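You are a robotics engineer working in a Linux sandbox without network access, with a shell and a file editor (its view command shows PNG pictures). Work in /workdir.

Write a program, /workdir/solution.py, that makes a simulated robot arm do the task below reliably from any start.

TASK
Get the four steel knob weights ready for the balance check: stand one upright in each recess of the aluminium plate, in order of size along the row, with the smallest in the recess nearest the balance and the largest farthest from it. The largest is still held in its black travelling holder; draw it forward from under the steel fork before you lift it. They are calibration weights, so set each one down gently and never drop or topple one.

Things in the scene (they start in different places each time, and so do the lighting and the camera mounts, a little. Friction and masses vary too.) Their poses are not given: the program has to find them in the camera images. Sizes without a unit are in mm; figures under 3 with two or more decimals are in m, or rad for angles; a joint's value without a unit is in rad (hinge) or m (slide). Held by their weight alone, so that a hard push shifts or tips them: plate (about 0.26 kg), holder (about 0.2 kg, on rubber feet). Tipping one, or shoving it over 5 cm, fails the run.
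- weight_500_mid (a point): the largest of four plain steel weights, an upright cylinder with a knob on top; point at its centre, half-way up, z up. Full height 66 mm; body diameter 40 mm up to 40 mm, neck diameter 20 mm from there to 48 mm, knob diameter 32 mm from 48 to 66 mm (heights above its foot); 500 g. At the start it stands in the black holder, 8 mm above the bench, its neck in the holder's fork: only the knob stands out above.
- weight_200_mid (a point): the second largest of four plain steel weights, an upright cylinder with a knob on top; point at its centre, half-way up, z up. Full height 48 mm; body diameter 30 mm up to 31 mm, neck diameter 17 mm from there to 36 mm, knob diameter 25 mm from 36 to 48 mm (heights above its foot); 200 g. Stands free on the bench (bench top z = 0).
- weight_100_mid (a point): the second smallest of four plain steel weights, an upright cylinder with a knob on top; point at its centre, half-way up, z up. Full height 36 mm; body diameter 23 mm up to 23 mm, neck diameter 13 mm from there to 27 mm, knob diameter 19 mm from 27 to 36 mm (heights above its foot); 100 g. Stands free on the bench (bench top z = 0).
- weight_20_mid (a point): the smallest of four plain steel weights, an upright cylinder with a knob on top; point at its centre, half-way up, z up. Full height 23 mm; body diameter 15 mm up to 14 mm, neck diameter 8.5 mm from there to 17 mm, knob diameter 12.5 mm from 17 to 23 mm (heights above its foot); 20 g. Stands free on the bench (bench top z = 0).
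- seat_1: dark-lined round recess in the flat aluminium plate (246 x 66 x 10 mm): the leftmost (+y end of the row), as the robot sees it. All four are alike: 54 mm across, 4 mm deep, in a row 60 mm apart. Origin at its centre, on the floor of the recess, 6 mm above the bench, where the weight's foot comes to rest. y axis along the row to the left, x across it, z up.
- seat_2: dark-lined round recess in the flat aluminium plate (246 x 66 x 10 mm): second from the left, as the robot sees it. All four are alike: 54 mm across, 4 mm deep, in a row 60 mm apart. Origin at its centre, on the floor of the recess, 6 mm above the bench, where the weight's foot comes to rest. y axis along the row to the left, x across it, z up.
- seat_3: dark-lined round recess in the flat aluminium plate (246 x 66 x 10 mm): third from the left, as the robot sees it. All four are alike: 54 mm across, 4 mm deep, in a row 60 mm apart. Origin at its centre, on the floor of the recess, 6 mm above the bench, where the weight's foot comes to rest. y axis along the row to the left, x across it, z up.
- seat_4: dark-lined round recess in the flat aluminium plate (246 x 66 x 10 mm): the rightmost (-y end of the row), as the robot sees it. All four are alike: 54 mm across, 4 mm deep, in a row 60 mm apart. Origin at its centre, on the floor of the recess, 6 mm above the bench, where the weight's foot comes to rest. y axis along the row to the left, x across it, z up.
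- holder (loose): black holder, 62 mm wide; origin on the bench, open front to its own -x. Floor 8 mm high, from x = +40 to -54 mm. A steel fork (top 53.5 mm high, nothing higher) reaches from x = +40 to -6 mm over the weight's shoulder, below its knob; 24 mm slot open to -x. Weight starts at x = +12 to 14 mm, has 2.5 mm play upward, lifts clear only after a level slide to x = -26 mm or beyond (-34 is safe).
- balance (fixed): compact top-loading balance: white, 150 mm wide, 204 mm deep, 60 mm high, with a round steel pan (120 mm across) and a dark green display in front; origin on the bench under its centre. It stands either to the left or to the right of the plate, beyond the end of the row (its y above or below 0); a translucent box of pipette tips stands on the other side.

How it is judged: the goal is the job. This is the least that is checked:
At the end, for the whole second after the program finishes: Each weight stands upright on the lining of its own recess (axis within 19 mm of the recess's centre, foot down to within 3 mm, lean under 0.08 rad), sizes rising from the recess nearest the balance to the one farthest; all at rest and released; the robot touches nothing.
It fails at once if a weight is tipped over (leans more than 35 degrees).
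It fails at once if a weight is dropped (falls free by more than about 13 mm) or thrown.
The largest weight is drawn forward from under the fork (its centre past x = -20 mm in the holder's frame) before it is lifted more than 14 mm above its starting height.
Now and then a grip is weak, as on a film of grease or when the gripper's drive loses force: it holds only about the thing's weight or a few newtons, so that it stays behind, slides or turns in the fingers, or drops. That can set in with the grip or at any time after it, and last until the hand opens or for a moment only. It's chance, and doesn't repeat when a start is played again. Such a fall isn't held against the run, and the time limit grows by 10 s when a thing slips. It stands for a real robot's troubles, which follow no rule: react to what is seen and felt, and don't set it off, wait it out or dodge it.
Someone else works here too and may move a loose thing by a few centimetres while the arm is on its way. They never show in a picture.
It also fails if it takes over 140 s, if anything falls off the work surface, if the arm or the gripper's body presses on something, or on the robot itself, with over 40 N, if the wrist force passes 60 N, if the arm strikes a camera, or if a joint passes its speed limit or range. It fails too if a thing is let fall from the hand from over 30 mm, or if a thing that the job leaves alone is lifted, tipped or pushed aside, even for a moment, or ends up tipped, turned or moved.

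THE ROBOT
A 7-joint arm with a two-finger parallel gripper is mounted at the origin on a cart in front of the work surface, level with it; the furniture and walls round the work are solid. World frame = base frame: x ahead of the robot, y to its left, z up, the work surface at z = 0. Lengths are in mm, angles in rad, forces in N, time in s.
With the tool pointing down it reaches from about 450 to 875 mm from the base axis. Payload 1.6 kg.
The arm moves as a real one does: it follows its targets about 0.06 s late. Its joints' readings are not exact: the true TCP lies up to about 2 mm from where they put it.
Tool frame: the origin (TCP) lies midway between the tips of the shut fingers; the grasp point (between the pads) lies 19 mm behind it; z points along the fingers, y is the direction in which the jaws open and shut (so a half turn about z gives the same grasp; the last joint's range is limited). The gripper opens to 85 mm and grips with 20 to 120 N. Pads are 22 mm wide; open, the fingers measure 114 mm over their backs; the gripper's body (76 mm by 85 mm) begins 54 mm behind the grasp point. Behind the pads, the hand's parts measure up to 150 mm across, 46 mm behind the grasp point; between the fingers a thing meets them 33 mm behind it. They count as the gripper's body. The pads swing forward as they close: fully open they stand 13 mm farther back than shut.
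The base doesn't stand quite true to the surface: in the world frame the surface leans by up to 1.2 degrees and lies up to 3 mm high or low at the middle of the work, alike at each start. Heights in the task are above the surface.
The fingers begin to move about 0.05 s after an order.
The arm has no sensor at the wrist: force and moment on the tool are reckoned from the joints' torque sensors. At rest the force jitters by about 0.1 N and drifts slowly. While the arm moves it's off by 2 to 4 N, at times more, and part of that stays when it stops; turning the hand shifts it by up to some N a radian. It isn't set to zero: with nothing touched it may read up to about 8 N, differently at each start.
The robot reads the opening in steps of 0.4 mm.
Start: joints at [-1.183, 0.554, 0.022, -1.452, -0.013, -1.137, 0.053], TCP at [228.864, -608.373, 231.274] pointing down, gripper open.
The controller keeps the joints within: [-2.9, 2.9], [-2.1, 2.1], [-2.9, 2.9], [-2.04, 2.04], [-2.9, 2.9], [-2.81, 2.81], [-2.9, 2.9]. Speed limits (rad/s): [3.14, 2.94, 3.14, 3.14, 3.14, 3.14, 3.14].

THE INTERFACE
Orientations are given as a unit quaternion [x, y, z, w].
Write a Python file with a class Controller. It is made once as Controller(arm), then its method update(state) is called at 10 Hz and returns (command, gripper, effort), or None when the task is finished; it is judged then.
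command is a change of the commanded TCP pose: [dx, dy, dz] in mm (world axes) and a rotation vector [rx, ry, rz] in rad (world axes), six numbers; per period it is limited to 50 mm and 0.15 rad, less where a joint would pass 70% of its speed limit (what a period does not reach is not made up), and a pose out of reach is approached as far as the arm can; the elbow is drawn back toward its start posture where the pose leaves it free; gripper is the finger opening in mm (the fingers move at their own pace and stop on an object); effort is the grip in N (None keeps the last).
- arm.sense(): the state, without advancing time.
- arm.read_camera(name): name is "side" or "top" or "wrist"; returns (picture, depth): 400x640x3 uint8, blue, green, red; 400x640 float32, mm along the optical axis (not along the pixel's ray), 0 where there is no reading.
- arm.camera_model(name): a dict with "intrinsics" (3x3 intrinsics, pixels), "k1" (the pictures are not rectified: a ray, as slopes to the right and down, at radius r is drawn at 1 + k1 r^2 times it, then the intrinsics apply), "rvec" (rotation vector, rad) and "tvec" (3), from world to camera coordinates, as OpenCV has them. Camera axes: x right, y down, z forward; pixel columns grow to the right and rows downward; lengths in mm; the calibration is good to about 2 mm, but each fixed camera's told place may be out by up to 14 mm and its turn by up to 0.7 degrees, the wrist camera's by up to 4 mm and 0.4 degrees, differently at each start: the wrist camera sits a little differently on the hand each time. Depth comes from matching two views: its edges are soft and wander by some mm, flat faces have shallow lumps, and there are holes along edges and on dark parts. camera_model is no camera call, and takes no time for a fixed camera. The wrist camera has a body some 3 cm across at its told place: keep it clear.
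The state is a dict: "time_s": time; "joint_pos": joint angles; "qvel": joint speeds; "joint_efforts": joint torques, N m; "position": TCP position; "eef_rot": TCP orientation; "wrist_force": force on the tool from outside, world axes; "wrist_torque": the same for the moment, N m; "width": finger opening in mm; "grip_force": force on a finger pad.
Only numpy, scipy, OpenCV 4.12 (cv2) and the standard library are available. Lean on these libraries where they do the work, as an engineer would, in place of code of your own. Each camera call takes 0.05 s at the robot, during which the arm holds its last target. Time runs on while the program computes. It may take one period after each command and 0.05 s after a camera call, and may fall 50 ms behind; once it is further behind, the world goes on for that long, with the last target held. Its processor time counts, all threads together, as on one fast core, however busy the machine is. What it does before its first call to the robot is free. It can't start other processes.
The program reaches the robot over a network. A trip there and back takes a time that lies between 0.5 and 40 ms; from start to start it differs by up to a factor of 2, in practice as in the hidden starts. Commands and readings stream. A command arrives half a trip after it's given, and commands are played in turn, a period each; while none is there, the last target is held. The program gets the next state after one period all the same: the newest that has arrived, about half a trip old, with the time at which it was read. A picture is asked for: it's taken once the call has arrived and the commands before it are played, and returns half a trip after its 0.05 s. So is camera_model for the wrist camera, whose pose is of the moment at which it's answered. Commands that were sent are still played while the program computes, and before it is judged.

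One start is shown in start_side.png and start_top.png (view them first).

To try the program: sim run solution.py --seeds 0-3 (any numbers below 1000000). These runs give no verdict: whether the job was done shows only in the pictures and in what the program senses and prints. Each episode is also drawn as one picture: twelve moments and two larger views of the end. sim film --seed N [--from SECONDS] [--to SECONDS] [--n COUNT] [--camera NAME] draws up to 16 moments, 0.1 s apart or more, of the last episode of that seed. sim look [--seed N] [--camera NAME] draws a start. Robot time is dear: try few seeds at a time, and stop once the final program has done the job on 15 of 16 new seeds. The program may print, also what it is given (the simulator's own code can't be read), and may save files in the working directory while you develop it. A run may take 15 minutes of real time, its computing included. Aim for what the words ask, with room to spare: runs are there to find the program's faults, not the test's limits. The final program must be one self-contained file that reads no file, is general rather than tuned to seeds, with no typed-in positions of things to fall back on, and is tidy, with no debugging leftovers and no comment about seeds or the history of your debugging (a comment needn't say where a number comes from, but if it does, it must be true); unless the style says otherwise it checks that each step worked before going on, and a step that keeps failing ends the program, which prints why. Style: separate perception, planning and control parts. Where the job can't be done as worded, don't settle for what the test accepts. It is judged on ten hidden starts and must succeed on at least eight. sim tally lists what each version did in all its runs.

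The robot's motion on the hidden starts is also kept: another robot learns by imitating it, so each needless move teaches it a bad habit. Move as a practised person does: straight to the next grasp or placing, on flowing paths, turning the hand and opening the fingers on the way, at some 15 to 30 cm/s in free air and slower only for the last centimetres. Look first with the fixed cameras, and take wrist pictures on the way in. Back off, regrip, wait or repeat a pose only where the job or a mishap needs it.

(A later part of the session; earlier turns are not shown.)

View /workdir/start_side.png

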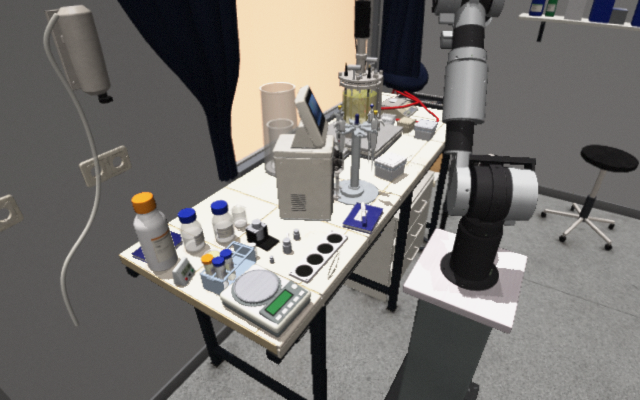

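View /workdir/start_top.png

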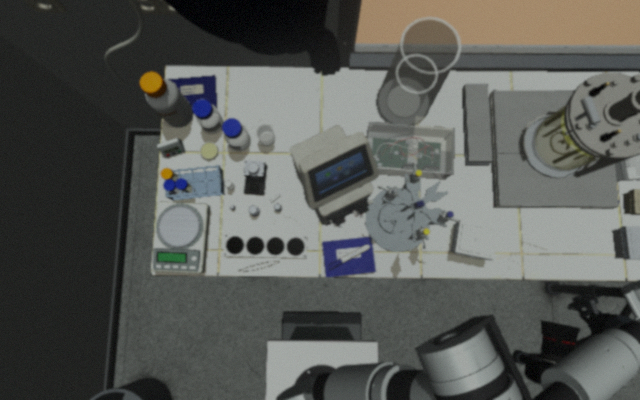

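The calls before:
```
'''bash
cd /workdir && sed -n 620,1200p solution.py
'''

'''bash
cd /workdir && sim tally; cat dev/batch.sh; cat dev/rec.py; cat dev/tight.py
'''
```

```text
    """Level distance from each point to the nearest thing that reaches to within `headroom` below it."""
    i, j = obstacles.cells(points)
    border = 20
    i0, j0 = max(i.min() - border, 0), max(j.min() - border, 0)
    heights = obstacles.heights[i0:i.max() + border, j0:j.max() + border]
    levels = np.r_[np.arange(0, 90, 3), np.arange(90, 180, 10), np.arange(180, 800, 20)]
    level = np.maximum(np.searchsorted(levels, points[..., 2] - headroom, side="right") - 1, 0)
    distances = np.zeros((len(levels), *heights.shape), np.float32)
    for k in np.flatnonzero(np.bincount(level.ravel())):
        distances[k] = cv2.distanceTransform((heights <= levels[k]).astype(np.uint8), cv2.DIST_L2, 3)
    return np.minimum(distances[level, i - i0, j - j0], border) * obstacles.CELL


def crowding(obstacles, points, wanted, headroom):
    """Shortfall of room for each set of points (the last axis but one runs over a set)."""
    return np.maximum(wanted - room_around(obstacles, points, headroom).min(axis=-1), 0)


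def resample(points, count):
    lengths = np.r_[0, np.cumsum(np.linalg.norm(np.diff(points, axis=0), axis=1) + 1e-9)]
    stations = np.linspace(0, lengths[-1], count)
    return np.column_stack([np.interp(stations, lengths, axis) for axis in points.T])


def path_length(points):
    return np.linalg.norm(np.diff(points, axis=0), axis=1).sum()


def rounded(corners, softness):
    """A dense path along a polyline, its corners rounded off; the ends and their directions are kept."""
    corners = np.array(corners, float)
    length = max(path_length(corners), 1e-3)
    count = int(np.clip(2 * length, 20, 400))
    path = resample(corners, count)
    padded = np.pad(path, ((count, count), (0, 0)), mode="reflect", reflect_type="odd")
    return resample(gaussian_filter1d(padded, min(softness / length, 0.25) * count, axis=0)[count:-count], count)


def turned(start, end, progress, span):
    """Rotations that ease from `start` to `end` while the progress along a path runs through `span`."""
    u = np.clip((progress - span[0]) / (span[1] - span[0]), 0, 1)
    return Rotation.from_rotvec(np.outer(u * u * (3 - 2 * u), (end * start.inv()).as_rotvec())) * start


@dataclass
class Move:
    """A path with the hand's turn along it and its speeds."""
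    path: np.ndarray
    rotation: Rotation           # at the end
    speed: float
    end_speed: float = 0.0
    turn_span: tuple = (0.0, 1.0)
    draw_length: float = 0.0     # this much of the start is taken at DRAW_SPEED

    def timed(self, start_rotation, start_speed):
        """The poses to command, one a period."""
        length, count = max(path_length(self.path), 1e-3), len(self.path)
        step = length / (count - 1)
        bend = np.linalg.norm(np.gradient(np.gradient(self.path, step, axis=0), step, axis=0), axis=1)
        progress = np.linspace(0, 1, count)
        rotations = turned(start_rotation, self.rotation, progress, self.turn_span)
        turn_rate = np.r_[(rotations[1:] * rotations[:-1].inv()).magnitude(), 0] / step
        arrival = self.end_speed + 4 if self.end_speed else 14    # the arm overshoots an abrupt stop
        limit = np.minimum.reduce([np.where(length * progress < self.draw_length, DRAW_SPEED, self.speed) ** 2,
                                   ACCELERATION / (bend + 1e-9),
                                   (TURN_RATE / (turn_rate + 1e-9)) ** 2,
                                   (arrival + 7 * length * (1 - progress)) ** 2])
        limit[0], limit[-1] = min(limit[0], start_speed ** 2), min(limit[-1], self.end_speed ** 2)
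        gain = 2 * ACCELERATION * length * progress
        limit = np.minimum.accumulate(limit - gain) + gain
        speeds = np.sqrt(np.maximum(np.minimum.accumulate((limit + gain)[::-1])[::-1] - gain, 0))
        times = np.r_[0, np.cumsum(2 * step / (speeds[1:] + speeds[:-1]))]
        ticks = np.linspace(0, times[-1], int(np.ceil(times[-1] / PERIOD)) + 1)[1:]
        reached = np.interp(ticks, times, progress)
        positions = np.column_stack([np.interp(reached, progress, axis) for axis in self.path.T])
        return [Pose(p, r) for p, r in zip(positions, turned(start_rotation, self.rotation, reached, self.turn_span))]

    def sweep(self, start_rotation, outline, count):
        """Where the points of an outline in the tool frame pass (count x points x 3)."""
        rotations = turned(start_rotation, self.rotation, np.linspace(0, 1, count), self.turn_span)
        return resample(self.path, count)[:, None] + outline @ rotations.as_matrix().transpose(0, 2, 1)


def survey_pose(scene):
    """From here the wrist camera sees the plate, the holder and the bench between them."""
    yaw = scene.plate.yaw + np.pi / 2
    xy = scene.plate.xy + 0.3 * (scene.holder.xy - scene.plate.xy) + 20 * heading(yaw)
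    return Pose(at_height(xy, SURVEY_HEIGHT), hand_rotation(yaw, lean=0))


def plan_transit(scene, pose):
    """The shortest arch from the start to the survey pose that clears the tall things and stays in reach."""
    goal = survey_pose(scene)
    start, chord = pose.position, goal.position - pose.position
    moves = []
    for height, bow, descent in itertools.product(range(330, 520, 45), (0, 0.1, 0.2), (0.72, 0.86)):
        crest = [at_height(start + 0.3 * chord, height), at_height((1 - bow) * (start + descent * chord), height)]
        moves.append(Move(rounded([start, *crest, goal.position], 70), goal.rotation, 300, 110, (0.0, 0.97)))
    points = np.array([move.sweep(pose.rotation, hand_outline(FULL_OPENING), 40) for move in moves])
    shortfall = crowding(scene.obstacles(), points, 45, 35).max(axis=1)
    folded = [max(WRIST_RADIUS - np.linalg.norm(move.path + (WRIST_LENGTH - SHOULDER_HEIGHT) * UP, axis=1).min(), 0)
              for move in moves]
    best = np.argmin([path_length(move.path) for move in moves] + 100 * shortfall + 10 * np.array(folded))
    if shortfall[best] > 25:
        raise GiveUp("there is no clear way to the work")
    return moves[best]


def choose_weight(scene, pose):
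    """The first of the shortest round through the weights still to do.

    The holder is emptied last, and a weight close beside a taller one waits until that has gone.
    """
    def travel(order):
        stops = [pose.position] + [p for w in order for p in (scene.feet[w], scene.seat(w))]
        return path_length(np.array(stops)[:, :2])

    def seat_free(weight):
        return all(np.linalg.norm((foot - scene.seat(weight))[:2]) > (weight.body + other.body) / 2 + 8
                   for other, foot in scene.feet.items() if other is not weight)

    def hemmed_in(weight):
        foot = scene.feet[weight]
        return any(np.linalg.norm(foot - other_foot) < other.body / 2 + 36 and other.height > weight.height
                   for other, other_foot in scene.feet.items())

    to_do = [w for w in WEIGHTS if not scene.seated(w)]
    orders = [order for order in itertools.permutations(to_do) if seat_free(order[0])]
    if not orders:
        raise GiveUp("the weights block each other's recesses")
    orders.sort(key=lambda order: travel(order) + 1000 * scene.draw_needed(order[0]).any())
    free = (w for w in dict.fromkeys(order[0] for order in orders) if not scene.draw_needed(w).any())
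    return next((w for w in free if not hemmed_in(w)), orders[0][0])


def grip_point(weight, foot):
    return foot + (weight.height - weight.grip_depth) * UP


def room_for_hand(obstacles, weight, foot, yaws):
    """Level room round the open hand at a weight's knob, for each yaw."""
    outlines = hand_outline(opening_for(weight), fine=True) @ hand_rotation(yaws).as_matrix().transpose(0, 2, 1)
    return room_around(obstacles, grip_point(weight, foot) + outlines, 1).min(axis=-1)


def yaw_options(scene, obstacles, weight, foot, preferred):
    """Yaws of the hand at a weight and their costs: for lack of room, a cramped arm, and turning."""
    yaws = np.arctan2(foot[1], foot[0]) + np.radians(np.arange(-20, 151, 10))
    yaws = np.r_[yaws, np.clip(preferred, yaws[0], yaws[-1])]
    room = room_for_hand(obstacles, weight, foot, yaws)
    wrist = grip_point(weight, foot) - WRIST_LENGTH * hand_rotation(yaws).apply(UP)
    tight = np.maximum(13 - room, 0) ** 2 + 40 * np.maximum(7 - room, 0) ** 2
    cramped = np.maximum(WRIST_RADIUS - np.hypot(wrist[:, 0], wrist[:, 1]), 0)
    return yaws, tight + 0.8 * cramped + 25 * abs(yaws - preferred)


def plan_approach(scene, weight, current_yaw, blind):
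    """The hand's yaw for a grasp, and a height above the knob from which the camera has a clear view of it.

    `blind` lists the pairs from which it had none. Under the fork the jaws best lie along the draw,
    so that a pad pushes the weight out.
    """
    obstacles, foot = scene.obstacles(weight), scene.feet[weight]
    preferred = scene.holder.yaw + np.pi / 2 if scene.draw_needed(weight).any() else current_yaw
    yaws, cost = yaw_options(scene, obstacles, weight, foot, preferred)
    to_camera = hand_rotation(yaws).apply(CAMERA_PLACE) + HOVERS[:, None, None] * UP
    sight = foot + weight.height * UP + np.linspace(0.03, 0.5, 24)[:, None] * to_camera[..., None, :]
    blocked = crowding(obstacles, sight, weight.knob / 2 + 7, 3)
    cost = cost + np.minimum(4 * blocked ** 2, 150) + 0.4 * HOVERS[:, None]
    for yaw, hover in blind:
        cost += 100 * np.outer(HOVERS <= hover, abs(yaws - yaw) < 0.3)
    row, column = np.unravel_index(cost.argmin(), cost.shape)
    return yaws[column], HOVERS[row]


def plan_reach(scene, pose, velocity, goal, end_speed):
    """The lowest clear arch for the empty hand. It arrives downward, and leaves upward unless it is high."""
    start = pose.position
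    moves = []
    # Already at the goal's height and under way, as after a look: no need to rise first.
    alongside = abs(start[2] - goal.position[2]) < 6 and np.linalg.norm(velocity) > 20
    for height in goal.position[2] + np.array([0 if alongside else 16, 30, 45, 65, 90]):
        high = start[2] > height + 10
        lead = start + 0.15 * velocity if high else at_height(start, max(height, start[2]))
        path = rounded([start, lead, at_height(goal.position, height), goal.position], 19)
        leave = 0 if high else min(22 / path_length(path), 0.3)
        moves.append(Move(path, goal.rotation, 260, end_speed, (leave, 0.92)))
    points = np.array([move.sweep(pose.rotation, hand_outline(opening_for(LARGEST)), 24) for move in moves])
    shortfall = crowding(scene.obstacles(), points, 12, 8)
    return moves[np.argmin([path_length(move.path) for move in moves] + 2 * (shortfall ** 2).sum(axis=1))]


def plan_line(pose, end, speed):
    return Move(rounded([pose.position, end], 1), pose.rotation, speed)


def plan_descent(pose, end, above, speed, end_speed=0.0):
    """Down to a point, in line with it by the time it is `above` higher."""
    knee = at_height(end, min(end[2] + above, pose.position[2]))
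    return Move(rounded([pose.position, knee, end], 3), pose.rotation, speed, end_speed)


def plan_carry(scene, pose, weight, hang, draw):
    """A low path to just above the weight's recess, round the other things where that is short, else over them.

    `hang` is the TCP's height above the foot; `draw` is the level slide that comes before the lift.
    """
    obstacles = scene.obstacles(weight)
    seat = scene.seat(weight)
    yaws, cost = yaw_options(scene, obstacles, weight, seat, hand_yaw(pose))
    rotation = hand_rotation(yaws[cost.argmin()])
    start = pose.position + draw
    chord = (seat - start)[:2]
    across = np.array([-chord[1], chord[0]]) / max(np.linalg.norm(chord), 100)
    u = np.linspace(0, 1, 15)[:, None]
    bulges = (0, -35, 35, -70, 70)
    tracks = np.array([start[:2] + u * chord + 3 * u * (1 - u) * ((1 - u) * first + u * second) * across
                       for first in bulges for second in bulges])

    turn = turned(pose.rotation, rotation, u[:, 0], (0, 1)).as_matrix()
    hand = hand_outline(weight.knob) @ turn.transpose(0, 2, 1) + hang * UP
    rim = [at_height(weight.body / 2 * heading(a), 0) for a in np.linspace(0, 2 * np.pi, 10, endpoint=False)]
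    outline = np.concatenate([hand, np.tile(rim, (len(u), 1, 1))], axis=1)
    # High enough for a sliding weight to leave the pads before its foot can catch on anything.
    lowest = max(PLATE_TOP + max(weight.grip_depth + 2, 11), scene.support(start[:2]) + weight.grip_depth + 10)
    smallest = WEIGHTS[0]
    if smallest in scene.feet and smallest not in scene.sightings and not scene.seated(smallest):
        lowest = max(lowest, smallest.height + 4)    # it may have been moved while hidden
    heights = lowest + np.array([0, 12, 26, 42, 62])
    feet = np.array([np.dstack([tracks, np.full(tracks.shape[:2], h)]) for h in heights])
    shortfall = crowding(obstacles, np.float32(feet)[..., None, :] + np.float32(outline), 15, 8)
    over_clutter = room_around(scene.clutter, feet[0] * (1, 1, 0), 0) < weight.body / 2
    cost = (np.array([path_length(track) for track in tracks]) + 2.5 * heights[:, None] + 8 * over_clutter.sum(axis=-1)
            + (shortfall ** 2).sum(axis=-1) + 500 * (shortfall.max(axis=-1) > 10))
    route = feet[np.unravel_index(cost.argmin(), cost.shape)] + hang * UP

    path = rounded([pose.position, start, *route, seat + (SEAT_HOVER + hang) * UP], 6)
    lifted = (np.linalg.norm(draw) + abs(route[0, 2] - start[2])) / path_length(path)
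    return Move(path, rotation, 170, 30, (min(lifted, 0.6), 0.95), np.linalg.norm(draw))


# ======================================================================================
# Control
# ======================================================================================

class Robot:
    """The arm, its hand and its cameras. Actions are generators that yield one command a period."""
    EXPOSURE_AGE = 0.055    # a picture is this much older than the state read after it

    def __init__(self, arm):
        self.arm = arm
        self.state = arm.sense()
        self.target = self.measured(self.state)
        self.velocity = np.zeros(3)
        self.free_force = self.force    # the recent reading with nothing touched
        self.opening, self.effort = FULL_OPENING, WEIGHTS[0].effort
        self.top_model, self.wrist_model = arm.camera_model("top"), arm.camera_model("wrist")
        self.top_lens, self.wrist_lens = Lens(self.top_model), Lens(self.wrist_model, stride=2)
        self.mount = self.target.inverse() * camera_pose(self.wrist_model)

    @staticmethod
    def measured(state):
        return Pose(np.array(state["position"], float), Rotation.from_quat(state["eef_rot"]))

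    @property
    def force(self):
        return np.array(self.state["wrist_force"], float)

    @property
    def width(self):
        return self.state["width"]

    def calibrate(self):
        self.mount = calibrate_mount(Lens(self.wrist_model), self.arm.read_camera("wrist")[0], self.mount)

    def top_view(self):
        return View(self.top_lens, *self.arm.read_camera("top"), camera_pose(self.top_model))

    def wrist_view(self):
        before = self.arm.sense()
        picture, depth = self.arm.read_camera("wrist")
        after = self.arm.sense()
        share = np.clip(1 - self.EXPOSURE_AGE / max(after["time_s"] - before["time_s"], 1e-3), 0, 1)
        first, last = self.measured(before), self.measured(after)
        tool = Pose(first.position + share * (last.position - first.position),
                    Rotation.from_rotvec(share * (last.rotation * first.rotation.inv()).as_rotvec()) * first.rotation)
        return View(self.wrist_lens, picture, depth, tool * self.mount, tool)

    def command(self, pose):
        change = np.r_[pose.position - self.target.position, (pose.rotation * self.target.rotation.inv()).as_rotvec()]
        self.target, self.velocity = pose, change[:3] / PERIOD
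        return change, self.opening, self.effort

    def hold(self, periods=1):
        for _ in range(periods):
            yield self.command(self.target)

    def shift(self, offset):
        return self.command(Pose(self.target.position + offset, self.target.rotation))

    def coast(self):
        """Keep moving for a period, which leaves time to compute."""
        yield self.shift(self.velocity * PERIOD)

    def follow(self, bench, move, watch=None, bump=12):
        """Run a move planned in the bench frame. `watch` is called every period: it may raise, or end the move."""
        for pose in move.timed((bench.inverse() * self.target).rotation, np.linalg.norm(self.velocity)):
            yield self.command(bench * pose)
            if watch and watch():
                return
            change = self.force - self.free_force
            if np.linalg.norm(change) > bump:
                raise Mishap("the hand met something")
            self.free_force = self.free_force + 0.35 * np.clip(change, -3, 3)

    def resynchronise(self):
        """At rest: if the arm did not get to its target, plan on from where it is."""
        actual = self.measured(self.state)
        if np.linalg.norm(actual.position - self.target.position) > 4:
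            self.target = actual

    def set_jaws(self, opening, effort=None):
        """Order an opening and wait until the fingers are there or have stopped on something."""
        self.opening, self.effort = opening, effort or self.effort
        for period in range(15):
            width = self.width
            yield from self.hold()
            if opening > 0 and self.width > opening - 5 or period > 0 and abs(self.width - width) < 0.5:
                return


class Job:
    """The sequence of the work, with a check after each step."""
    ATTEMPTS = 5
    CREEP_SPEED = 3.0
    LANDING_FORCE = 2.0
    FINGER_GIVE = 5.0   # under load the opening reads less than the knob, by up to this
    FORK_LIFT = 1.3     # half the play under the fork

    def __init__(self, robot):
        self.robot = robot
        self.scene = None
        self.finished = False
        self.attempts = Counter()
        self.last_event = "it did not come out as it should"
        self.blind = {weight: [] for weight in WEIGHTS}    # approaches that gave no view
        self.held = None    # the weight in the hand
        self.hang = 0.0     # how far its foot is below the TCP

    @property
    def pose(self):
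        return self.scene.bench.inverse() * self.robot.target

    def go(self, move, watch=None):
        return self.robot.follow(self.scene.bench, move, watch, bump=20 if self.held else 12)

    def report(self, event):
        self.last_event = event
        print(f"{self.robot.state['time_s']:.1f} s: {event}")

    def look(self, wide=False):
        """Take a wrist picture; it also shows whether a held weight has slid down."""
        view = self.robot.wrist_view()
        self.scene.update(view, wide, self.held)
        top = held_top(view, self.held) if self.held else None
        if top is not None and self.held.height - top > self.hang + 1.5:
            self.hang = self.held.height - top

    def run(self):
        self.first_look()
        yield from self.go_to_work()
        scene = self.scene
        while not self.finished:
            weight = None
            try:
                if len(scene.feet) < len(WEIGHTS):
                    yield from self.search(self.count_attempt("finding the weights"))
                elif all(map(scene.seated, WEIGHTS)):
                    self.count_attempt("the final check")
                    yield from self.withdraw()
                else:
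                    weight = choose_weight(scene, self.pose)
                    self.count_attempt(f"seating the {weight.name} weight")
                    yield from self.transfer(weight)
            except Mishap as mishap:
                self.report(mishap)
                yield from self.recover(weight)

    def count_attempt(self, step):
        """Returns how often the step was tried before; ends the job if that is too often."""
        if self.attempts[step] >= self.ATTEMPTS:
            raise GiveUp(f"{step} failed {self.ATTEMPTS} times ({self.last_event})")
        self.attempts[step] += 1
        return self.attempts[step] - 1

    def first_look(self):
        self.robot.calibrate()
        while self.scene is None:
            self.count_attempt("the first look")
            try:
                self.scene = Scene(self.robot.top_view(), self.robot.target.position)
            except Mishap as mishap:
                self.report(mishap)

    def go_to_work(self):
        """Swing over the tall things and survey the work in passing."""
        yield from self.go(plan_transit(self.scene, self.pose))
        view = self.robot.wrist_view()
        yield from self.robot.coast()
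        self.scene.update(view, wide=True)
        yield from self.robot.coast()

    def transfer(self, weight):
        yield from self.reach(weight)
        for _ in range(3):
            try:
                draw = yield from self.grasp(weight)
                yield from self.carry(draw)
            except WeakGrip as mishap:
                self.report(mishap)
                yield from self.set_down_here()
                if self.scene.seated(weight):
                    return
                yield from self.go(plan_line(self.pose, grip_point(weight, self.scene.feet[weight]), 30))
            else:
                yield from self.set_down(self.scene.seat(weight))
                return
        raise Mishap(f"the grip on the {weight.name} weight stays weak")

    def reach(self, weight):
        """Bring the open hand over a weight, measure it from there and come down round its knob."""
        robot, scene = self.robot, self.scene
        for _ in range(4):
            expected = scene.feet[weight]
            yaw, hover = plan_approach(scene, weight, hand_yaw(self.pose), self.blind[weight])
            goal = Pose(expected + (weight.height + hover) * UP, hand_rotation(yaw))
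            clear = min(self.pose.position[2] + 25, goal.position[2] - 1)

            def shape_hand():
                if self.pose.position[2] > clear:
                    robot.opening = opening_for(weight)

            yield from self.go(plan_reach(scene, self.pose, robot.velocity, goal, 50), shape_hand)
            self.look()
            sighting = scene.sightings.get(weight)
            if weight not in scene.feet:
                raise Mishap(f"the {weight.name} weight is not where it was")
            if np.linalg.norm(scene.feet[weight] - expected) > 10:
                self.report(f"the {weight.name} weight has been moved")
            elif not (sighting and sighting.whole):
                self.report(f"the {weight.name} weight is hidden from here")
                self.blind[weight].append((yaw, hover))
            elif room_for_hand(scene.obstacles(weight), weight, sighting.foot, [yaw])[0] < LEAST_ROOM:
                self.report(f"the hand does not fit round the {weight.name} weight this way")
            else:
                tcp = grip_point(weight, sighting.foot)
                yield from self.go(plan_descent(self.pose, tcp, weight.grip_depth + 8, 90))
                return
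        raise Mishap(f"the {weight.name} weight cannot be reached")

    def grasp(self, weight):
        """Close on the knob. Returns the slide needed before lifting."""
        robot, scene = self.robot, self.scene
        yield from robot.set_jaws(0, weight.effort)
        if not -self.FINGER_GIVE < robot.width - weight.knob < 1:
            raise Mishap(f"the fingers closed to {robot.width:.1f} mm on the {weight.name} weight")
        height = (scene.bench.inverse() * robot.measured(robot.state)).position[2]
        draw = scene.draw_needed(weight)
        self.held, self.hang = weight, height - scene.feet.pop(weight)[2]
        self.check_grip()
        if draw.any():
            yield from self.go(plan_line(self.pose, at_height(self.pose.position, height + self.FORK_LIFT), 20))
        return draw

    def check_held(self):
        if self.robot.width < self.held.knob - self.FINGER_GIVE:
            weight, self.held = self.held, None
            raise Mishap(f"the {weight.name} weight slipped from the fingers")

    def check_grip(self):
        """A weak grip is answered at the first place where the weight can be set down."""
        self.check_held()
        if self.robot.state["grip_force"] < 0.35 * self.held.effort \
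                and self.scene.can_stand(self.held, self.pose.position[:2]):
            raise WeakGrip(f"the grip on the {self.held.name} weight has gone weak")

    def carry(self, draw):
        """Take the held weight to just above its recess."""
        for _ in range(3):
            yield from self.go(plan_carry(self.scene, self.pose, self.held, self.hang, draw), self.check_grip)
            draw = np.zeros(3)
            self.look()
            if np.linalg.norm((self.scene.seat(self.held) - self.pose.position)[:2]) < 8:
                return
            self.report("the plate has been moved")
        raise Mishap("the plate does not stay in place")

    def set_down(self, foot, speed=30):
        """Lower the held weight onto `foot`, creeping at the end, and let go once it is felt to stand."""
        robot, weight = self.robot, self.held
        rest = foot + self.hang * UP

        def landed(force):
            self.check_held()
            return robot.force[2] - robot.free_force[2] > force

        if self.pose.position[2] > rest[2] + 1.5:
            move = plan_descent(self.pose, rest + 0.8 * UP, 5, speed, self.CREEP_SPEED)
            yield from self.go(move, lambda: landed(2 * self.LANDING_FORCE))
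        while not landed(self.LANDING_FORCE) and self.pose.position[2] > rest[2] - 2.2:
            yield robot.shift(-self.CREEP_SPEED * PERIOD * UP)
        self.held, self.scene.feet[weight] = None, foot
        robot.opening = opening_for(weight)
        yield robot.shift(max(robot.state["position"][2] - robot.target.position[2] - 0.5, 0) * UP)
        yield from robot.set_jaws(opening_for(weight))

    def set_down_here(self):
        """After a mishap: stop, see how the weight hangs, and stand it on the ground below."""
        yield from self.robot.hold(2)
        self.check_held()
        self.look()
        xy = self.pose.position[:2]
        yield from self.set_down(at_height(xy, self.scene.support(xy)), speed=20)

    def recover(self, weight):
        """Stop, put down what is still in the hand, rise clear and look at what happened."""
        robot = self.robot
        yield from robot.hold()
        robot.resynchronise()
        if self.held and not self.scene.can_stand(self.held, self.pose.position[:2]):
            robot.free_force = robot.force
            yield from self.go(plan_line(self.pose, self.pose.position + 15 * UP, 50))
            with suppress(Mishap):
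                yield from self.carry(np.zeros(3))
        if self.held:
            if not self.scene.can_stand(self.held, self.pose.position[:2]):
                raise GiveUp(f"there is no safe place to put down the {self.held.name} weight")
            with suppress(Mishap):
                yield from self.set_down_here()
        if self.held:
            raise GiveUp(f"the {self.held.name} weight cannot be put down")
        if robot.opening == 0:
            robot.opening = opening_for(weight)
            yield from robot.hold()
        robot.free_force = robot.force
        if self.pose.position[2] < LOOK_HEIGHT:
            yield from self.go(plan_line(self.pose, at_height(self.pose.position, LOOK_HEIGHT), 180))
        self.look()

    def search(self, attempt):
        """Look for lost weights from the survey pose, from a little aside on later attempts."""
        goal = survey_pose(self.scene)
        aside = at_height(45 * heading(2.0 * attempt) * (attempt > 0), 0)
        if self.pose.position[2] > Scene.TALL:
            self.robot.opening = FULL_OPENING    # the fingers hide less
        yield from self.go(plan_reach(self.scene, self.pose, self.robot.velocity,
                                      Pose(goal.position + aside, goal.rotation), 0))
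        self.look(wide=True)
        missing = [w.name for w in WEIGHTS if w not in self.scene.feet]
        if missing:
            self.report(f"no upright weight of {', '.join(missing)} is in sight")

    def withdraw(self):
        """Rise from the last weight and check with a last look that the job is done."""
        if self.pose.position[2] < LOOK_HEIGHT:
            yield from self.go(plan_line(self.pose, at_height(self.pose.position, LOOK_HEIGHT), 200))
        self.look()
        self.finished = all(map(self.scene.seated, WEIGHTS))


class Controller:
    def __init__(self, arm):
        self.robot = Robot(arm)
        self.steps = Job(self.robot).run()

    def update(self, state):
        self.robot.state = state
        try:
            return next(self.steps, None)
        except (GiveUp, Mishap) as reason:
            print(f"Stopped: {reason}")
```

```text
version 1, dev/grab.py: 6 runs, on seeds 0-5; peak wrist force 0 N, highest fall 0 mm, largest shift of a thing to be left alone 0 mm
version 2, dev/explore.py: 1 runs, on seeds 11; peak wrist force 3 N, highest fall 0 mm, largest shift of a thing to be left alone 0 mm
version 3, dev/rec.py: 2 runs, on seeds 0-1; peak wrist force 6 N, highest fall 0 mm, largest shift of a thing to be left alone 0 mm
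version 4, dev/rec.py: 2 runs, on seeds 0-1; peak wrist force 18 N, highest fall 11 mm, largest shift of a thing to be left alone 0 mm
version 5, dev/rec.py: 6 runs, on seeds 1-6; peak wrist force 13 N, highest fall 1 mm, largest shift of a thing to be left alone 0 mm
version 6, dev/rec.py: 8 runs, on seeds 1,5,7-12; peak wrist force 9 N, highest fall 0 mm, largest shift of a thing to be left alone 0 mm
version 7, dev/rec.py: 8 runs, on seeds 8,13-19; peak wrist force 39 N, highest fall 0 mm, largest shift of a thing to be left alone 0 mm
version 8, dev/rec.py: 8 runs, on seeds 8,16,18,20-24; peak wrist force 11 N, highest fall 0 mm, largest shift of a thing to be left alone 0 mm
version 9, dev/rec.py: 4 runs, on seeds 25-28; peak wrist force 13 N, highest fall 21 mm, largest shift of a thing to be left alone 0 mm
The program as it stands hasn't run.
cd /workdir; bash dev/go.sh $1 > dev/last.txt; grep -v 'drawn,\|printed:' dev/last.txt | sed 's/peaks (.*limit): //'; cd dev; python3 summ.py $(grep -o 'data/r[0-9]*\.pkl' last.txt | tr -dc '0-9\n')
"""Stand four knob weights in the recesses of a plate, the smallest nearest the balance.

The top camera gives the layout and the tall obstacles; the wrist camera measures each thing on
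the way in. Every weight is held by its knob, carried low and lowered until it is felt to land.

Parts: catalogue, perception, planning, control. Lengths are in mm, angles in rad, forces in N.
Perception and planning work in the bench frame: x and y as the robot's, z the height above the bench.
"""
import itertools
from contextlib import suppress
from dataclasses import dataclass
from functools import cached_property
from typing import NamedTuple

import cv2
import numpy as np
from scipy.ndimage import gaussian_filter1d
from scipy.spatial.transform import Rotation

cv2.setNumThreads(1)


# ======================================================================================
# Catalogue: the things and the hand
# ======================================================================================

class Weight(NamedTuple):
    name: str
    height: float
    body: float        # diameter
    knob: float        # diameter
    grip_depth: float  # how far below the top the finger tips reach
    effort: float


WEIGHTS = (Weight("20 g", 23, 15, 12.5, 6.5, 25),
           Weight("100 g", 36, 23, 19, 9.5, 40),
           Weight("200 g", 48, 30, 25, 12.5, 55),
           Weight("500 g", 66, 40, 32, 14.5, 80))
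LARGEST = WEIGHTS[-1]

PLATE_HALF = (33, 123)
PLATE_TOP = 10
SEAT_OFFSETS = (90, 30, -30, -90)
SEAT_RADIUS = 27
SEAT_FLOOR = 6

HOLDER_HALF_WIDTH = 31
HOLDER_FRONT, FORK_FRONT, HOLDER_BACK = -54, -6, 40
HOLDER_FLOOR = 8
FORK_TOP = 53.5
DRAWN_X = -34          # in the holder's frame: where the weight lifts clear of the fork

FULL_OPENING = 85
PAD_HALF_WIDTH = 11
WRIST_LENGTH = 308     # from the TCP to the arm's wrist joint
SHOULDER_HEIGHT = 281
CAMERA_PLACE = np.array([78.0, -20.0, -143.0])    # in the tool frame, roughly
PERIOD = 0.1
UP = np.array([0.0, 0.0, 1.0])


def pad_setback(opening):
    """How far behind the TCP the finger tips stand: they swing on 57 mm links."""
    shut = -0.103
    return 57 * (np.cos(shut) - np.cos(np.arcsin(opening / 114 + np.sin(shut))))


def heading(yaw):
    return np.array([np.cos(yaw), np.sin(yaw)])


def wrap(angle):
    return (angle + np.pi) % (2 * np.pi) - np.pi


def at_height(xy, height):
    return np.array([xy[0], xy[1], height], float)


class Placement(NamedTuple):
    """Where a thing lies on the bench."""
    xy: np.ndarray
    yaw: float

    def to_bench(self, x, y):
        return self.xy + x * heading(self.yaw) + y * heading(self.yaw + np.pi / 2)

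    def to_own(self, x, y):
        c, s = heading(self.yaw).tolist()
        dx, dy = x - float(self.xy[0]), y - float(self.xy[1])
        return c * dx + s * dy, c * dy - s * dx


class Pose(NamedTuple):
    position: np.ndarray
    rotation: Rotation

    def __mul__(self, other):
        return Pose(self.position + self.rotation.apply(other.position), self.rotation * other.rotation)

    def inverse(self):
        back = self.rotation.inv()
        return Pose(-back.apply(self.position), back)

    def matrix(self):
        return np.c_[self.rotation.as_matrix(), self.position]


def on_plate(x, y, margin=0.0):
    return (abs(x) < PLATE_HALF[0] + margin) & (abs(y) < PLATE_HALF[1] + margin)


def in_recess(x, y):
    along = np.minimum(abs(abs(y) - SEAT_OFFSETS[0]), abs(abs(y) - SEAT_OFFSETS[1]))
    return x * x + along * along < SEAT_RADIUS ** 2


def on_holder(x, y, margin=0.0, front=HOLDER_FRONT):
    return (x > front - margin) & (x < HOLDER_BACK + margin) & (abs(y) < HOLDER_HALF_WIDTH + margin)


class Mishap(Exception):
    """A step did not work; it may be tried again."""


class WeakGrip(Mishap):
    """The grip has lost its force while the weight is still between the pads."""


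class GiveUp(Exception):
    """The job cannot be finished."""


# ======================================================================================
# Perception
# ======================================================================================

class Lens:
    """A camera's optics, for pictures thinned to every `stride`th pixel."""

    def __init__(self, model, stride=1):
        self.stride, self.k1 = stride, model["k1"]
        self.matrix = np.asarray(model["intrinsics"], float) / [[stride], [stride], [1]]

    @cached_property
    def rays(self):
        rows, columns = 400 // self.stride, 640 // self.stride
        pixels = np.dstack(np.meshgrid(np.arange(columns), np.arange(rows))).astype(np.float32)
        slopes = cv2.undistortPoints(pixels.reshape(-1, 1, 2), self.matrix, np.array([self.k1, 0, 0, 0]))
        return np.dstack([slopes.reshape(rows, columns, 2), np.ones((rows, columns), np.float32)])

    def thinned(self, image):
        return np.ascontiguousarray(image[::self.stride, ::self.stride])

    def sample(self, image, points, outside):
        """Values of an image where a grid of points (rows x columns x 3, camera frame) is drawn."""
        x, y, z = cv2.split(points)
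        x, y = x / z, y / z
        scale = np.maximum(1 + self.k1 * (x * x + y * y), 0.85)
        u = x * scale * self.matrix[0, 0] + self.matrix[0, 2]
        v = y * scale * self.matrix[1, 1] + self.matrix[1, 2]
        return cv2.remap(image, u.astype(np.float32), v.astype(np.float32), cv2.INTER_LINEAR,
                         borderValue=outside)


def camera_pose(model):
    return Pose(np.asarray(model["tvec"], float).ravel(), Rotation.from_rotvec(np.ravel(model["rvec"]))).inverse()


def log_brightness(picture):
    return np.log(cv2.cvtColor(picture, cv2.COLOR_BGR2GRAY).astype(np.float32) + 8)


def calibrate_mount(lens, picture, mount):
    """Correct the wrist camera's told place on the hand from the outline of the fully open pads."""
    half, tip = FULL_OPENING / 2, -pad_setback(FULL_OPENING)
    edge, outward = [], []
    for side in (-1, 1):
        edge += [(x, side * half, tip) for x in np.linspace(-7, 6, 12)]
        edge += [(-10.7, side * half, tip - z) for z in np.linspace(5, 24, 12)]
        edge += [(9.0, side * (half + y), tip - 0.6) for y in np.linspace(1, 6, 6)]
        outward += [(0, -side, 0)] * 24 + [(1, 0, 0)] * 6
    edge, outward = np.array(edge), np.array(outward, float)
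    image = cv2.GaussianBlur(log_brightness(picture), (0, 0), 0.7)
    to_camera = mount.inverse().matrix()
    shift = np.zeros(3)
    for step, count, gap in ((1.0, 5, 0.8), (0.4, 3, 0.5), (0.15, 3, 0.3)):
        shifts = shift + step * np.array(list(itertools.product(range(-count, count + 1), repeat=3)))
        outer, inner = (lens.sample(image, cv2.transform(shifts[:, None] + edge + d * outward, to_camera), 0)
                        for d in (gap, -gap))
        contrast = np.minimum(outer - inner, 1.0).mean(axis=1)
        shift = shifts[contrast.argmax()]
    if contrast.max() < 0.3:
        raise GiveUp("the finger pads cannot be made out in the wrist picture")
    return Pose(mount.position - shift, mount.rotation)


class View:
    """One picture with its points in the bench frame. `tool` is the hand's pose, for wrist pictures."""

    def __init__(self, lens, picture, depth, camera, tool=None):
        picture, depth = lens.thinned(picture), lens.thinned(depth)
        self.lens, self.picture, self.camera, self.tool = lens, picture, camera, tool
        self.brightness = log_brightness(picture)
        self.camera_points = lens.rays * depth[..., None]
        self.read = depth > 0
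        self.hand = np.zeros(depth.shape, bool)
        if tool is not None:
            near = cv2.transform(self.camera_points, (tool.inverse() * camera).matrix())
            fingers = cv2.inRange(near, (-17, -80, -60), (17, 80, 2))
            body = cv2.inRange(near, (-42, -80, -200), (42, 80, -58))
            self.hand = cv2.dilate((fingers | body) & self.read, np.ones((7, 7), np.uint8)) > 0
        self.valid = self.read & ~self.hand
        # Solid points: neither stray readings nor the smear behind a soft depth edge.
        typical = cv2.medianBlur(np.where(self.read, depth, np.float32(1e4)), 3)
        nearest = cv2.erode(typical, np.ones((5, 5), np.uint8))
        self.solid = self.valid & (depth > 0.985 * typical) & (depth < 1.04 * nearest)

    def measure_bench(self, bench, centre, radius, tolerances, tilt):
        """Refit the bench's pose to the points round `centre`; its tilt too if asked."""
        sparse = (slice(None, None, 4 // self.lens.stride),) * 2
        points = cv2.transform(self.camera_points[sparse], (bench.inverse() * self.camera).matrix())
        points = points[self.valid[sparse]].astype(float)
        points = points[(np.hypot(*(points[:, :2] - centre).T) < radius) & (abs(points[:, 2]) < 40)]
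        if len(points) < 100:
            return bench
        counts, edges = np.histogram(points[:, 2], bins=np.arange(-40, 41, 1.0))
        counts = np.convolve(counts, np.ones(3), "same")
        lowest_level = edges[np.flatnonzero(counts > 0.4 * counts.max())[0]] + 1
        terms = np.c_[np.ones(len(points)), (points[:, :2] - centre) * tilt]
        plane = np.array([lowest_level, 0, 0])
        for tolerance in tolerances:
            near = abs(terms @ plane - points[:, 2]) < tolerance
            plane = np.linalg.lstsq(terms[near], points[near, 2], rcond=None)[0]
        offset = (plane[0] - plane[1:] @ centre) * UP
        return bench * Pose(offset, Rotation.from_rotvec([plane[2], -plane[1], 0]))

    def level(self, bench):
        """Express the view in a bench frame."""
        self.bench = bench
        camera = bench.inverse() * self.camera
        self.to_camera = camera.inverse().matrix()
        self.points = cv2.transform(self.camera_points, camera.matrix())
        self.heights = np.where(self.valid, self.points[..., 2], np.float32(-99))
        self.raised = ((self.heights > 20) | self.hand).astype(np.float32)

    def sample(self, image, x, y, height, outside):
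        points = np.dstack([x, y, np.full_like(x, height)])
        return self.lens.sample(image, cv2.transform(points, self.to_camera), outside)

    def darkness(self, x, y, height, cell):
        """On a level grid: +1 where low things are black, -1 where they are not, 0 where hidden."""
        hidden = self.sample(self.raised, x, y, height, 1) > 0.1
        if hidden.all():
            return np.zeros_like(x)
        image = self.sample(self.brightness, x, y, height, 0)
        image[hidden] = np.percentile(image[~hidden], 70)
        around = cv2.morphologyEx(image, cv2.MORPH_CLOSE, np.ones((int(76 / cell) | 1,) * 2, np.uint8))
        return np.where(hidden, np.float32(0), np.clip((around - image - 0.75) / 0.4, -1, 1))

    def shows_bare(self, top):
        """Whether the camera looks through a point where a weight's top should be."""
        x, y = square_grid(top[:2], 3, 1)
        seen = self.sample(self.heights, x, y, top[2], -99)
        return np.mean((seen > -6) & (seen < top[2] - 6)) > 0.8


def square_grid(centre, half, cell):
    steps = np.arange(-int(half / cell), int(half / cell) + 1) * cell
    return np.meshgrid(np.float32(centre[0] + steps), np.float32(centre[1] + steps), indexing="ij")


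def match_pattern(evidence, pattern, size, guess, span, turns, cell, trust=0.0):
    """Best placement of a pattern within `span` and `turns` of a guess, and its score (mm2 of agreement).

    `evidence(x, y, cell)` and `pattern(x, y)` give matching lists of layers; `size` is the pattern's radius.
    Each mm away from the guess costs `trust`.
    """
    x, y = square_grid((0, 0), size, cell)
    steps = int(span / cell)
    layers = evidence(*square_grid(guess.xy, (len(x) // 2 + steps + 0.5) * cell, cell), cell)
    dx, dy = square_grid((0, 0), (steps + 0.5) * cell, cell)
    best = (guess, -np.inf)
    for turn in turns:
        shapes = pattern(*Placement(np.zeros(2), guess.yaw + turn).to_own(x, y))
        score = cell ** 2 * sum(cv2.matchTemplate(np.float32(layer), np.float32(shape), cv2.TM_CCORR)
                                for layer, shape in zip(layers, shapes))
        score -= trust * (np.hypot(dx, dy) + 2 * size * abs(turn))
        peak = np.unravel_index(score.argmax(), score.shape)
        if score[peak] > best[1]:
            best = Placement(guess.xy + np.array([dx[peak], dy[peak]]), guess.yaw + turn), score[peak]
    return best


def plate_pattern(x, y):
    recess = in_recess(x, y)
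    return [recess, on_plate(x, y) & ~recess]


def holder_pattern(x, y):
    floor = 2.0 * on_holder(x, y) - on_holder(x, y, 10)
    head = 1.5 * on_holder(x, y, front=FORK_FRONT) - 0.5 * on_holder(x, y, 16)
    return [floor, head]


def find_plate(view, guess, span, turns, trust=0.0):
    """The plate's placement, its score, and by how much that beats the guess's."""
    def evidence(x, y, cell):
        dark = view.darkness(x, y, (SEAT_FLOOR + PLATE_TOP) / 2, cell)
        raised = np.clip(view.sample(view.heights, x, y, PLATE_TOP, -99) / 3 - 1.5, -1, 1) * (dark != 0)
        return [dark, 0.5 * raised - np.maximum(dark, 0)]

    plate, _ = match_pattern(evidence, plate_pattern, 132, guess, span, turns, 5, trust)
    plate, score = match_pattern(evidence, plate_pattern, 132, plate, 6, np.linspace(-0.04, 0.04, 5), 2, trust)
    return plate, score, score - match_pattern(evidence, plate_pattern, 132, guess, 0, [0], 2)[1]


def find_holder(view, guess, span, turns, trust=0.0):
    def evidence(x, y, cell):
        seen = view.sample(view.heights, x, y, FORK_TOP, -99)
        level_with_fork = (seen > FORK_TOP - 12) & (seen < HOLDER_FLOOR + LARGEST.height + 10)
< truncated lines 334-914 >
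...old(self, periods=1):
        for _ in range(periods):
            yield self.command(self.target)

    def shift(self, offset):
        return self.command(Pose(self.target.position + offset, self.target.rotation))

    def coast(self):
        """Keep moving for a period, which leaves time to compute."""
        yield self.shift(self.velocity * PERIOD)

    def follow(self, bench, move, watch=None, bump=12):
        """Run a move planned in the bench frame. `watch` is called every period: it may raise, or end the move."""
        for pose in move.timed((bench.inverse() * self.target).rotation, np.linalg.norm(self.velocity)):
            yield self.command(bench * pose)
            if watch and watch():
                return
            change = self.force - self.free_force
            if np.linalg.norm(change) > bump:
                raise Mishap("the hand met something")
            self.free_force = self.free_force + 0.35 * np.clip(change, -3, 3)

    def resynchronise(self):
        """At rest: if the arm did not get to its target, plan on from where it is."""
        actual = self.measured(self.state)
        if np.linalg.norm(actual.position - self.target.position) > 4:
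            self.target = actual

    def set_jaws(self, opening, effort=None):
        """Order an opening and wait until the fingers are there or have stopped on something."""
        self.opening, self.effort = opening, effort or self.effort
        for period in range(15):
            width = self.width
            yield from self.hold()
            if opening > 0 and self.width > opening - 5 or period > 0 and abs(self.width - width) < 0.5:
                return


class Job:
    """The sequence of the work, with a check after each step."""
    ATTEMPTS = 5
    CREEP_SPEED = 3.0
    LANDING_FORCE = 2.0
    FINGER_GIVE = 5.0   # under load the opening reads less than the knob, by up to this
    FORK_LIFT = 1.3     # half the play under the fork

    def __init__(self, robot):
        self.robot = robot
        self.scene = None
        self.blind = {weight: [] for weight in WEIGHTS}    # approaches that gave no view
        self.held = None    # the weight in the hand
        self.hang = 0.0     # how far its foot is below the TCP

    @property
    def pose(self):
        return self.scene.bench.inverse() * self.robot.target

    def go(self, move, watch=None):
        return self.robot.follow(self.scene.bench, move, watch, bump=20 if self.held else 12)

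    def report(self, event):
        print(f"{self.robot.state['time_s']:.1f} s: {event}")

    def look(self, wide=False):
        """Take a wrist picture; it also shows whether a held weight has slid down."""
        view = self.robot.wrist_view()
        self.scene.update(view, wide, self.held)
        top = held_top(view, self.held) if self.held else None
        if top is not None and self.held.height - top > self.hang + 1.5:
            self.hang = self.held.height - top

    def run(self):
        self.first_look()
        yield from self.go(plan_transit(self.scene, self.pose))
        view = self.robot.wrist_view()
        yield from self.robot.coast()
        self.scene.update(view, wide=True)
        yield from self.robot.coast()
        failures = dict.fromkeys([None, *WEIGHTS], 0)
        while True:
            weight = None
            try:
                if len(self.scene.feet) < len(WEIGHTS):
                    yield from self.search(failures[None])
                elif all(map(self.scene.seated, WEIGHTS)):
                    if (yield from self.withdraw()):
                        return
                else:
                    weight = choose_weight(self.scene, self.pose)
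                    yield from self.transfer(weight)
            except Mishap as mishap:
                self.report(mishap)
                failures[weight] += 1
                yield from self.recover(weight)
                if failures[weight] >= self.ATTEMPTS:
                    raise GiveUp(f"after {self.ATTEMPTS} attempts, {mishap}") from mishap

    def first_look(self):
        self.robot.calibrate()
        for _ in range(self.ATTEMPTS):
            try:
                self.scene = Scene(self.robot.top_view(), self.robot.target.position)
                return
            except Mishap as mishap:
                reason = str(mishap)
        raise GiveUp(reason)

    def transfer(self, weight):
        yield from self.reach(weight)
        for _ in range(3):
            try:
                draw = yield from self.grasp(weight)
                yield from self.carry(draw)
            except WeakGrip as mishap:
                self.report(mishap)
                yield from self.set_down_here()
                yield from self.go(plan_line(self.pose, grip_point(weight, self.scene.feet[weight]), 30))
            else:
                yield from self.set_down(self.scene.seat(weight))
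                return
        raise Mishap(f"the grip on the {weight.name} weight stays weak")

    def reach(self, weight):
        """Bring the open hand over a weight, measure it from there and come down round its knob."""
        robot, scene = self.robot, self.scene
        for _ in range(4):
            expected = scene.feet[weight]
            yaw, hover = plan_approach(scene, weight, hand_yaw(self.pose), self.blind[weight])
            goal = Pose(expected + (weight.height + hover) * UP, hand_rotation(yaw))
            clear = min(self.pose.position[2] + 25, goal.position[2] - 1)

            def shape_hand():
                if self.pose.position[2] > clear:
                    robot.opening = opening_for(weight)

            yield from self.go(plan_reach(scene, self.pose, robot.velocity, goal, 50), shape_hand)
            self.look()
            sighting = scene.sightings.get(weight)
            if weight not in scene.feet:
                raise Mishap(f"the {weight.name} weight is not where it was")
            if np.linalg.norm(scene.feet[weight] - expected) > 10:
                self.report(f"the {weight.name} weight has been moved")
            elif not (sighting and sighting.whole):
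                self.report(f"the {weight.name} weight is hidden from here")
                self.blind[weight].append((yaw, hover))
            elif room_for_hand(scene.obstacles(weight), weight, sighting.foot, [yaw])[0] < LEAST_ROOM:
                self.report(f"the hand does not fit round the {weight.name} weight this way")
            else:
                yield from self.go(plan_descent(self.pose, grip_point(weight, sighting.foot), weight.grip_depth + 8, 90))
                return
        raise Mishap(f"the {weight.name} weight cannot be reached")

    def grasp(self, weight):
        """Close on the knob. Returns the slide needed before lifting."""
        robot, scene = self.robot, self.scene
        yield from robot.set_jaws(0, weight.effort)
        if not -self.FINGER_GIVE < robot.width - weight.knob < 1:
            raise Mishap(f"the fingers closed to {robot.width:.1f} mm on the {weight.name} weight")
        height = (scene.bench.inverse() * robot.measured(robot.state)).position[2]
        draw = scene.draw_needed(weight)
        self.held, self.hang = weight, height - scene.feet.pop(weight)[2]
        self.check_grip()
        if draw.any():
            yield from self.go(plan_line(self.pose, at_height(self.pose.position, height + self.FORK_LIFT), 20))
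        return draw

    def check_held(self):
        if self.robot.width < self.held.knob - self.FINGER_GIVE:
            weight, self.held = self.held, None
            raise Mishap(f"the {weight.name} weight slipped from the fingers")

    def check_grip(self):
        """A weak grip is answered at the first place where the weight can be set down."""
        self.check_held()
        if self.robot.state["grip_force"] < 0.35 * self.held.effort \
                and self.scene.can_stand(self.held, self.pose.position[:2]):
            raise WeakGrip(f"the grip on the {self.held.name} weight has gone weak")

    def carry(self, draw):
        """Take the held weight to just above its recess."""
        for _ in range(3):
            yield from self.go(plan_carry(self.scene, self.pose, self.held, self.hang, draw), self.check_grip)
            draw = np.zeros(3)
            self.look()
            if np.linalg.norm((self.scene.seat(self.held) - self.pose.position)[:2]) < 8:
                return
            self.report("the plate has been moved")
        raise Mishap("the plate does not stay in place")

    def set_down(self, foot, speed=30):
        """Lower the held weight onto `foot`, creeping at the end, and let go once it is felt to stand."""
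        robot, weight = self.robot, self.held
        rest = foot + self.hang * UP

        def landed(force):
            self.check_held()
            return robot.force[2] - robot.free_force[2] > force

        if self.pose.position[2] > rest[2] + 1.5:
            move = plan_descent(self.pose, rest + 0.8 * UP, 5, speed, self.CREEP_SPEED)
            yield from self.go(move, lambda: landed(2 * self.LANDING_FORCE))
        while not landed(self.LANDING_FORCE) and self.pose.position[2] > rest[2] - 2.2:
            yield robot.shift(-self.CREEP_SPEED * PERIOD * UP)
        self.held, self.scene.feet[weight] = None, foot
        robot.opening = opening_for(weight)
        yield robot.shift(max(robot.state["position"][2] - robot.target.position[2] - 0.5, 0) * UP)
        yield from robot.set_jaws(opening_for(weight))

    def set_down_here(self):
        """After a mishap: stop, see how the weight hangs, and stand it on the ground below."""
        yield from self.robot.hold(2)
        self.check_held()
        self.look()
        xy = self.pose.position[:2]
        yield from self.set_down(at_height(xy, self.scene.support(xy)), speed=20)

    def recover(self, weight):
        """Stop, put down what is still in the hand, rise clear and look at what happened."""
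        robot = self.robot
        yield from robot.hold()
        robot.resynchronise()
        if self.held and not self.scene.can_stand(self.held, self.pose.position[:2]):
            robot.free_force = robot.force
            yield from self.go(plan_line(self.pose, self.pose.position + 15 * UP, 50))
            with suppress(Mishap):
                yield from self.carry(np.zeros(3))
        if self.held:
            if not self.scene.can_stand(self.held, self.pose.position[:2]):
                raise GiveUp(f"there is no safe place to put down the {self.held.name} weight")
            with suppress(Mishap):
                yield from self.set_down_here()
        if self.held:
            raise GiveUp(f"the {self.held.name} weight cannot be put down")
        if robot.opening == 0:
            robot.opening = opening_for(weight)
            yield from robot.hold()
        robot.free_force = robot.force
        if self.pose.position[2] < LOOK_HEIGHT:
            yield from self.go(plan_line(self.pose, at_height(self.pose.position, LOOK_HEIGHT), 180))
        self.look()

    def search(self, attempt):
        """Look for lost weights from the survey pose, from a little aside on later attempts."""
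        goal = survey_pose(self.scene)
        aside = at_height(45 * heading(2.0 * attempt) * (attempt > 0), 0)
        if self.pose.position[2] > Scene.TALL:
            self.robot.opening = FULL_OPENING    # the fingers hide less
        yield from self.go(plan_reach(self.scene, self.pose, self.robot.velocity,
                                      Pose(goal.position + aside, goal.rotation), 0))
        self.look(wide=True)
        missing = [w.name for w in WEIGHTS if w not in self.scene.feet]
        if missing:
            raise Mishap(f"no upright weight of {', '.join(missing)} is in sight")

    def withdraw(self):
        """Rise from the last weight. Returns whether a last look shows the job done."""
        if self.pose.position[2] < LOOK_HEIGHT:
            yield from self.go(plan_line(self.pose, at_height(self.pose.position, LOOK_HEIGHT), 200))
        self.look()
        return all(map(self.scene.seated, WEIGHTS))


class Controller:
    def __init__(self, arm):
        self.robot = Robot(arm)
        self.steps = Job(self.robot).run()

    def update(self, state):
        self.robot.state = state
        try:
            return next(self.steps, None)
        except (GiveUp, Mishap) as reason:
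            print(f"Stopped: {reason}")
            return None

import random as _r, os as _o
_B=Controller
class Controller(_B):
    def __init__(s,arm):
        _B.__init__(s,arm); s.rng=_r.Random(_o.getpid()); s.plan={}; s.n={}; s.left=0
    def update(s,st):
        job=s.steps.gi_frame.f_locals.get('self'); w=job.held if job else None
        if w is not None:
            if w not in s.plan: s.plan[w]=(s.rng.choice(['weak','drop']),s.rng.randint(2,19 if w is LARGEST else 10))
            s.n[w]=s.n.get(w,0)+1
            if s.n[w]==s.plan[w][1]: s.mode=s.plan[w][0]; s.left=2 if s.mode=='drop' else 8; s.w=w; print('   inject',w.name,s.plan[w],'%.1f'%st['time_s'],st['position'].round())
        if s.left and s.mode=='weak' and w is not None: st=dict(st,grip_force=2.0)
        c=_B.update(s,st)
        if s.left:
            s.left-=1
            if c is not None and s.mode=='drop' and c[1]==0: c=(c[0],s.w.knob+2,c[2])
        return c

import pickle as _p, os as _os, time as _t, sys as _sys
_C=Controller
class _Arm:
    def __init__(s,arm,f): s.a=arm; s.f=f
    def _r(s,k,v): _p.dump((k,v),s.f); s.f.flush(); return v
    def sense(s): return s._r('sense',s.a.sense())
    def camera_model(s,n): return s._r('model',s.a.camera_model(n))
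    def read_camera(s,n):
        v=s.a.read_camera(n)
        return s._r('pic',v) if s.f.tell()<55e6 else v
class Controller:
    def __init__(s,arm):
        n='/workdir/data/r%d.pkl'%_os.getpid(); print(n)
        s.f=open(n,'wb'); s.c=_C(_Arm(arm,s.f))
    def update(s,st):
        _p.dump(('state',st),s.f); t=_t.process_time()
        c=s.c.update(st)
        g=s.c.steps; names=[]
        while g is not None and g.gi_frame is not None: names.append(g.gi_code.co_name); g=g.gi_yieldfrom
        _p.dump(('cmd',(c,s.c.robot.target.position,'/'.join(names[1:]),_t.process_time()-t)),s.f); s.f.flush()
        return c
import sys;sys.argv=['x','2672'];exec(open('replay.py').read().replace("print(n,","(n,").replace("print('      ',","('      ',").replace("enumerate(idx[2:])","enumerate(idx[2:6])"))
w=S.WEIGHTS[0];sc.feet.pop(S.WEIGHTS[1],None);sc.feet.pop(S.WEIGHTS[2],None);sc.feet.pop(w,None)
ys=np.arange(320,95,-8);print('   ',' '.join('%3d'%y for y in ys))
ob=sc.obstacles()
for x in range(585,495,-8):
    row=[]
    for y in ys:
        f=np.array([x,y,0.])
        if S.room_around(ob,f[None],0)[0]<12: row.append('  .');continue
        yaws,c=S.yaw_options(sc,ob,w,f,1.57);row.append('%3d'%S.room_for_hand(ob,w,f,[yaws[c.argmin()]])[0])
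    print(x,' '.join(row))
```

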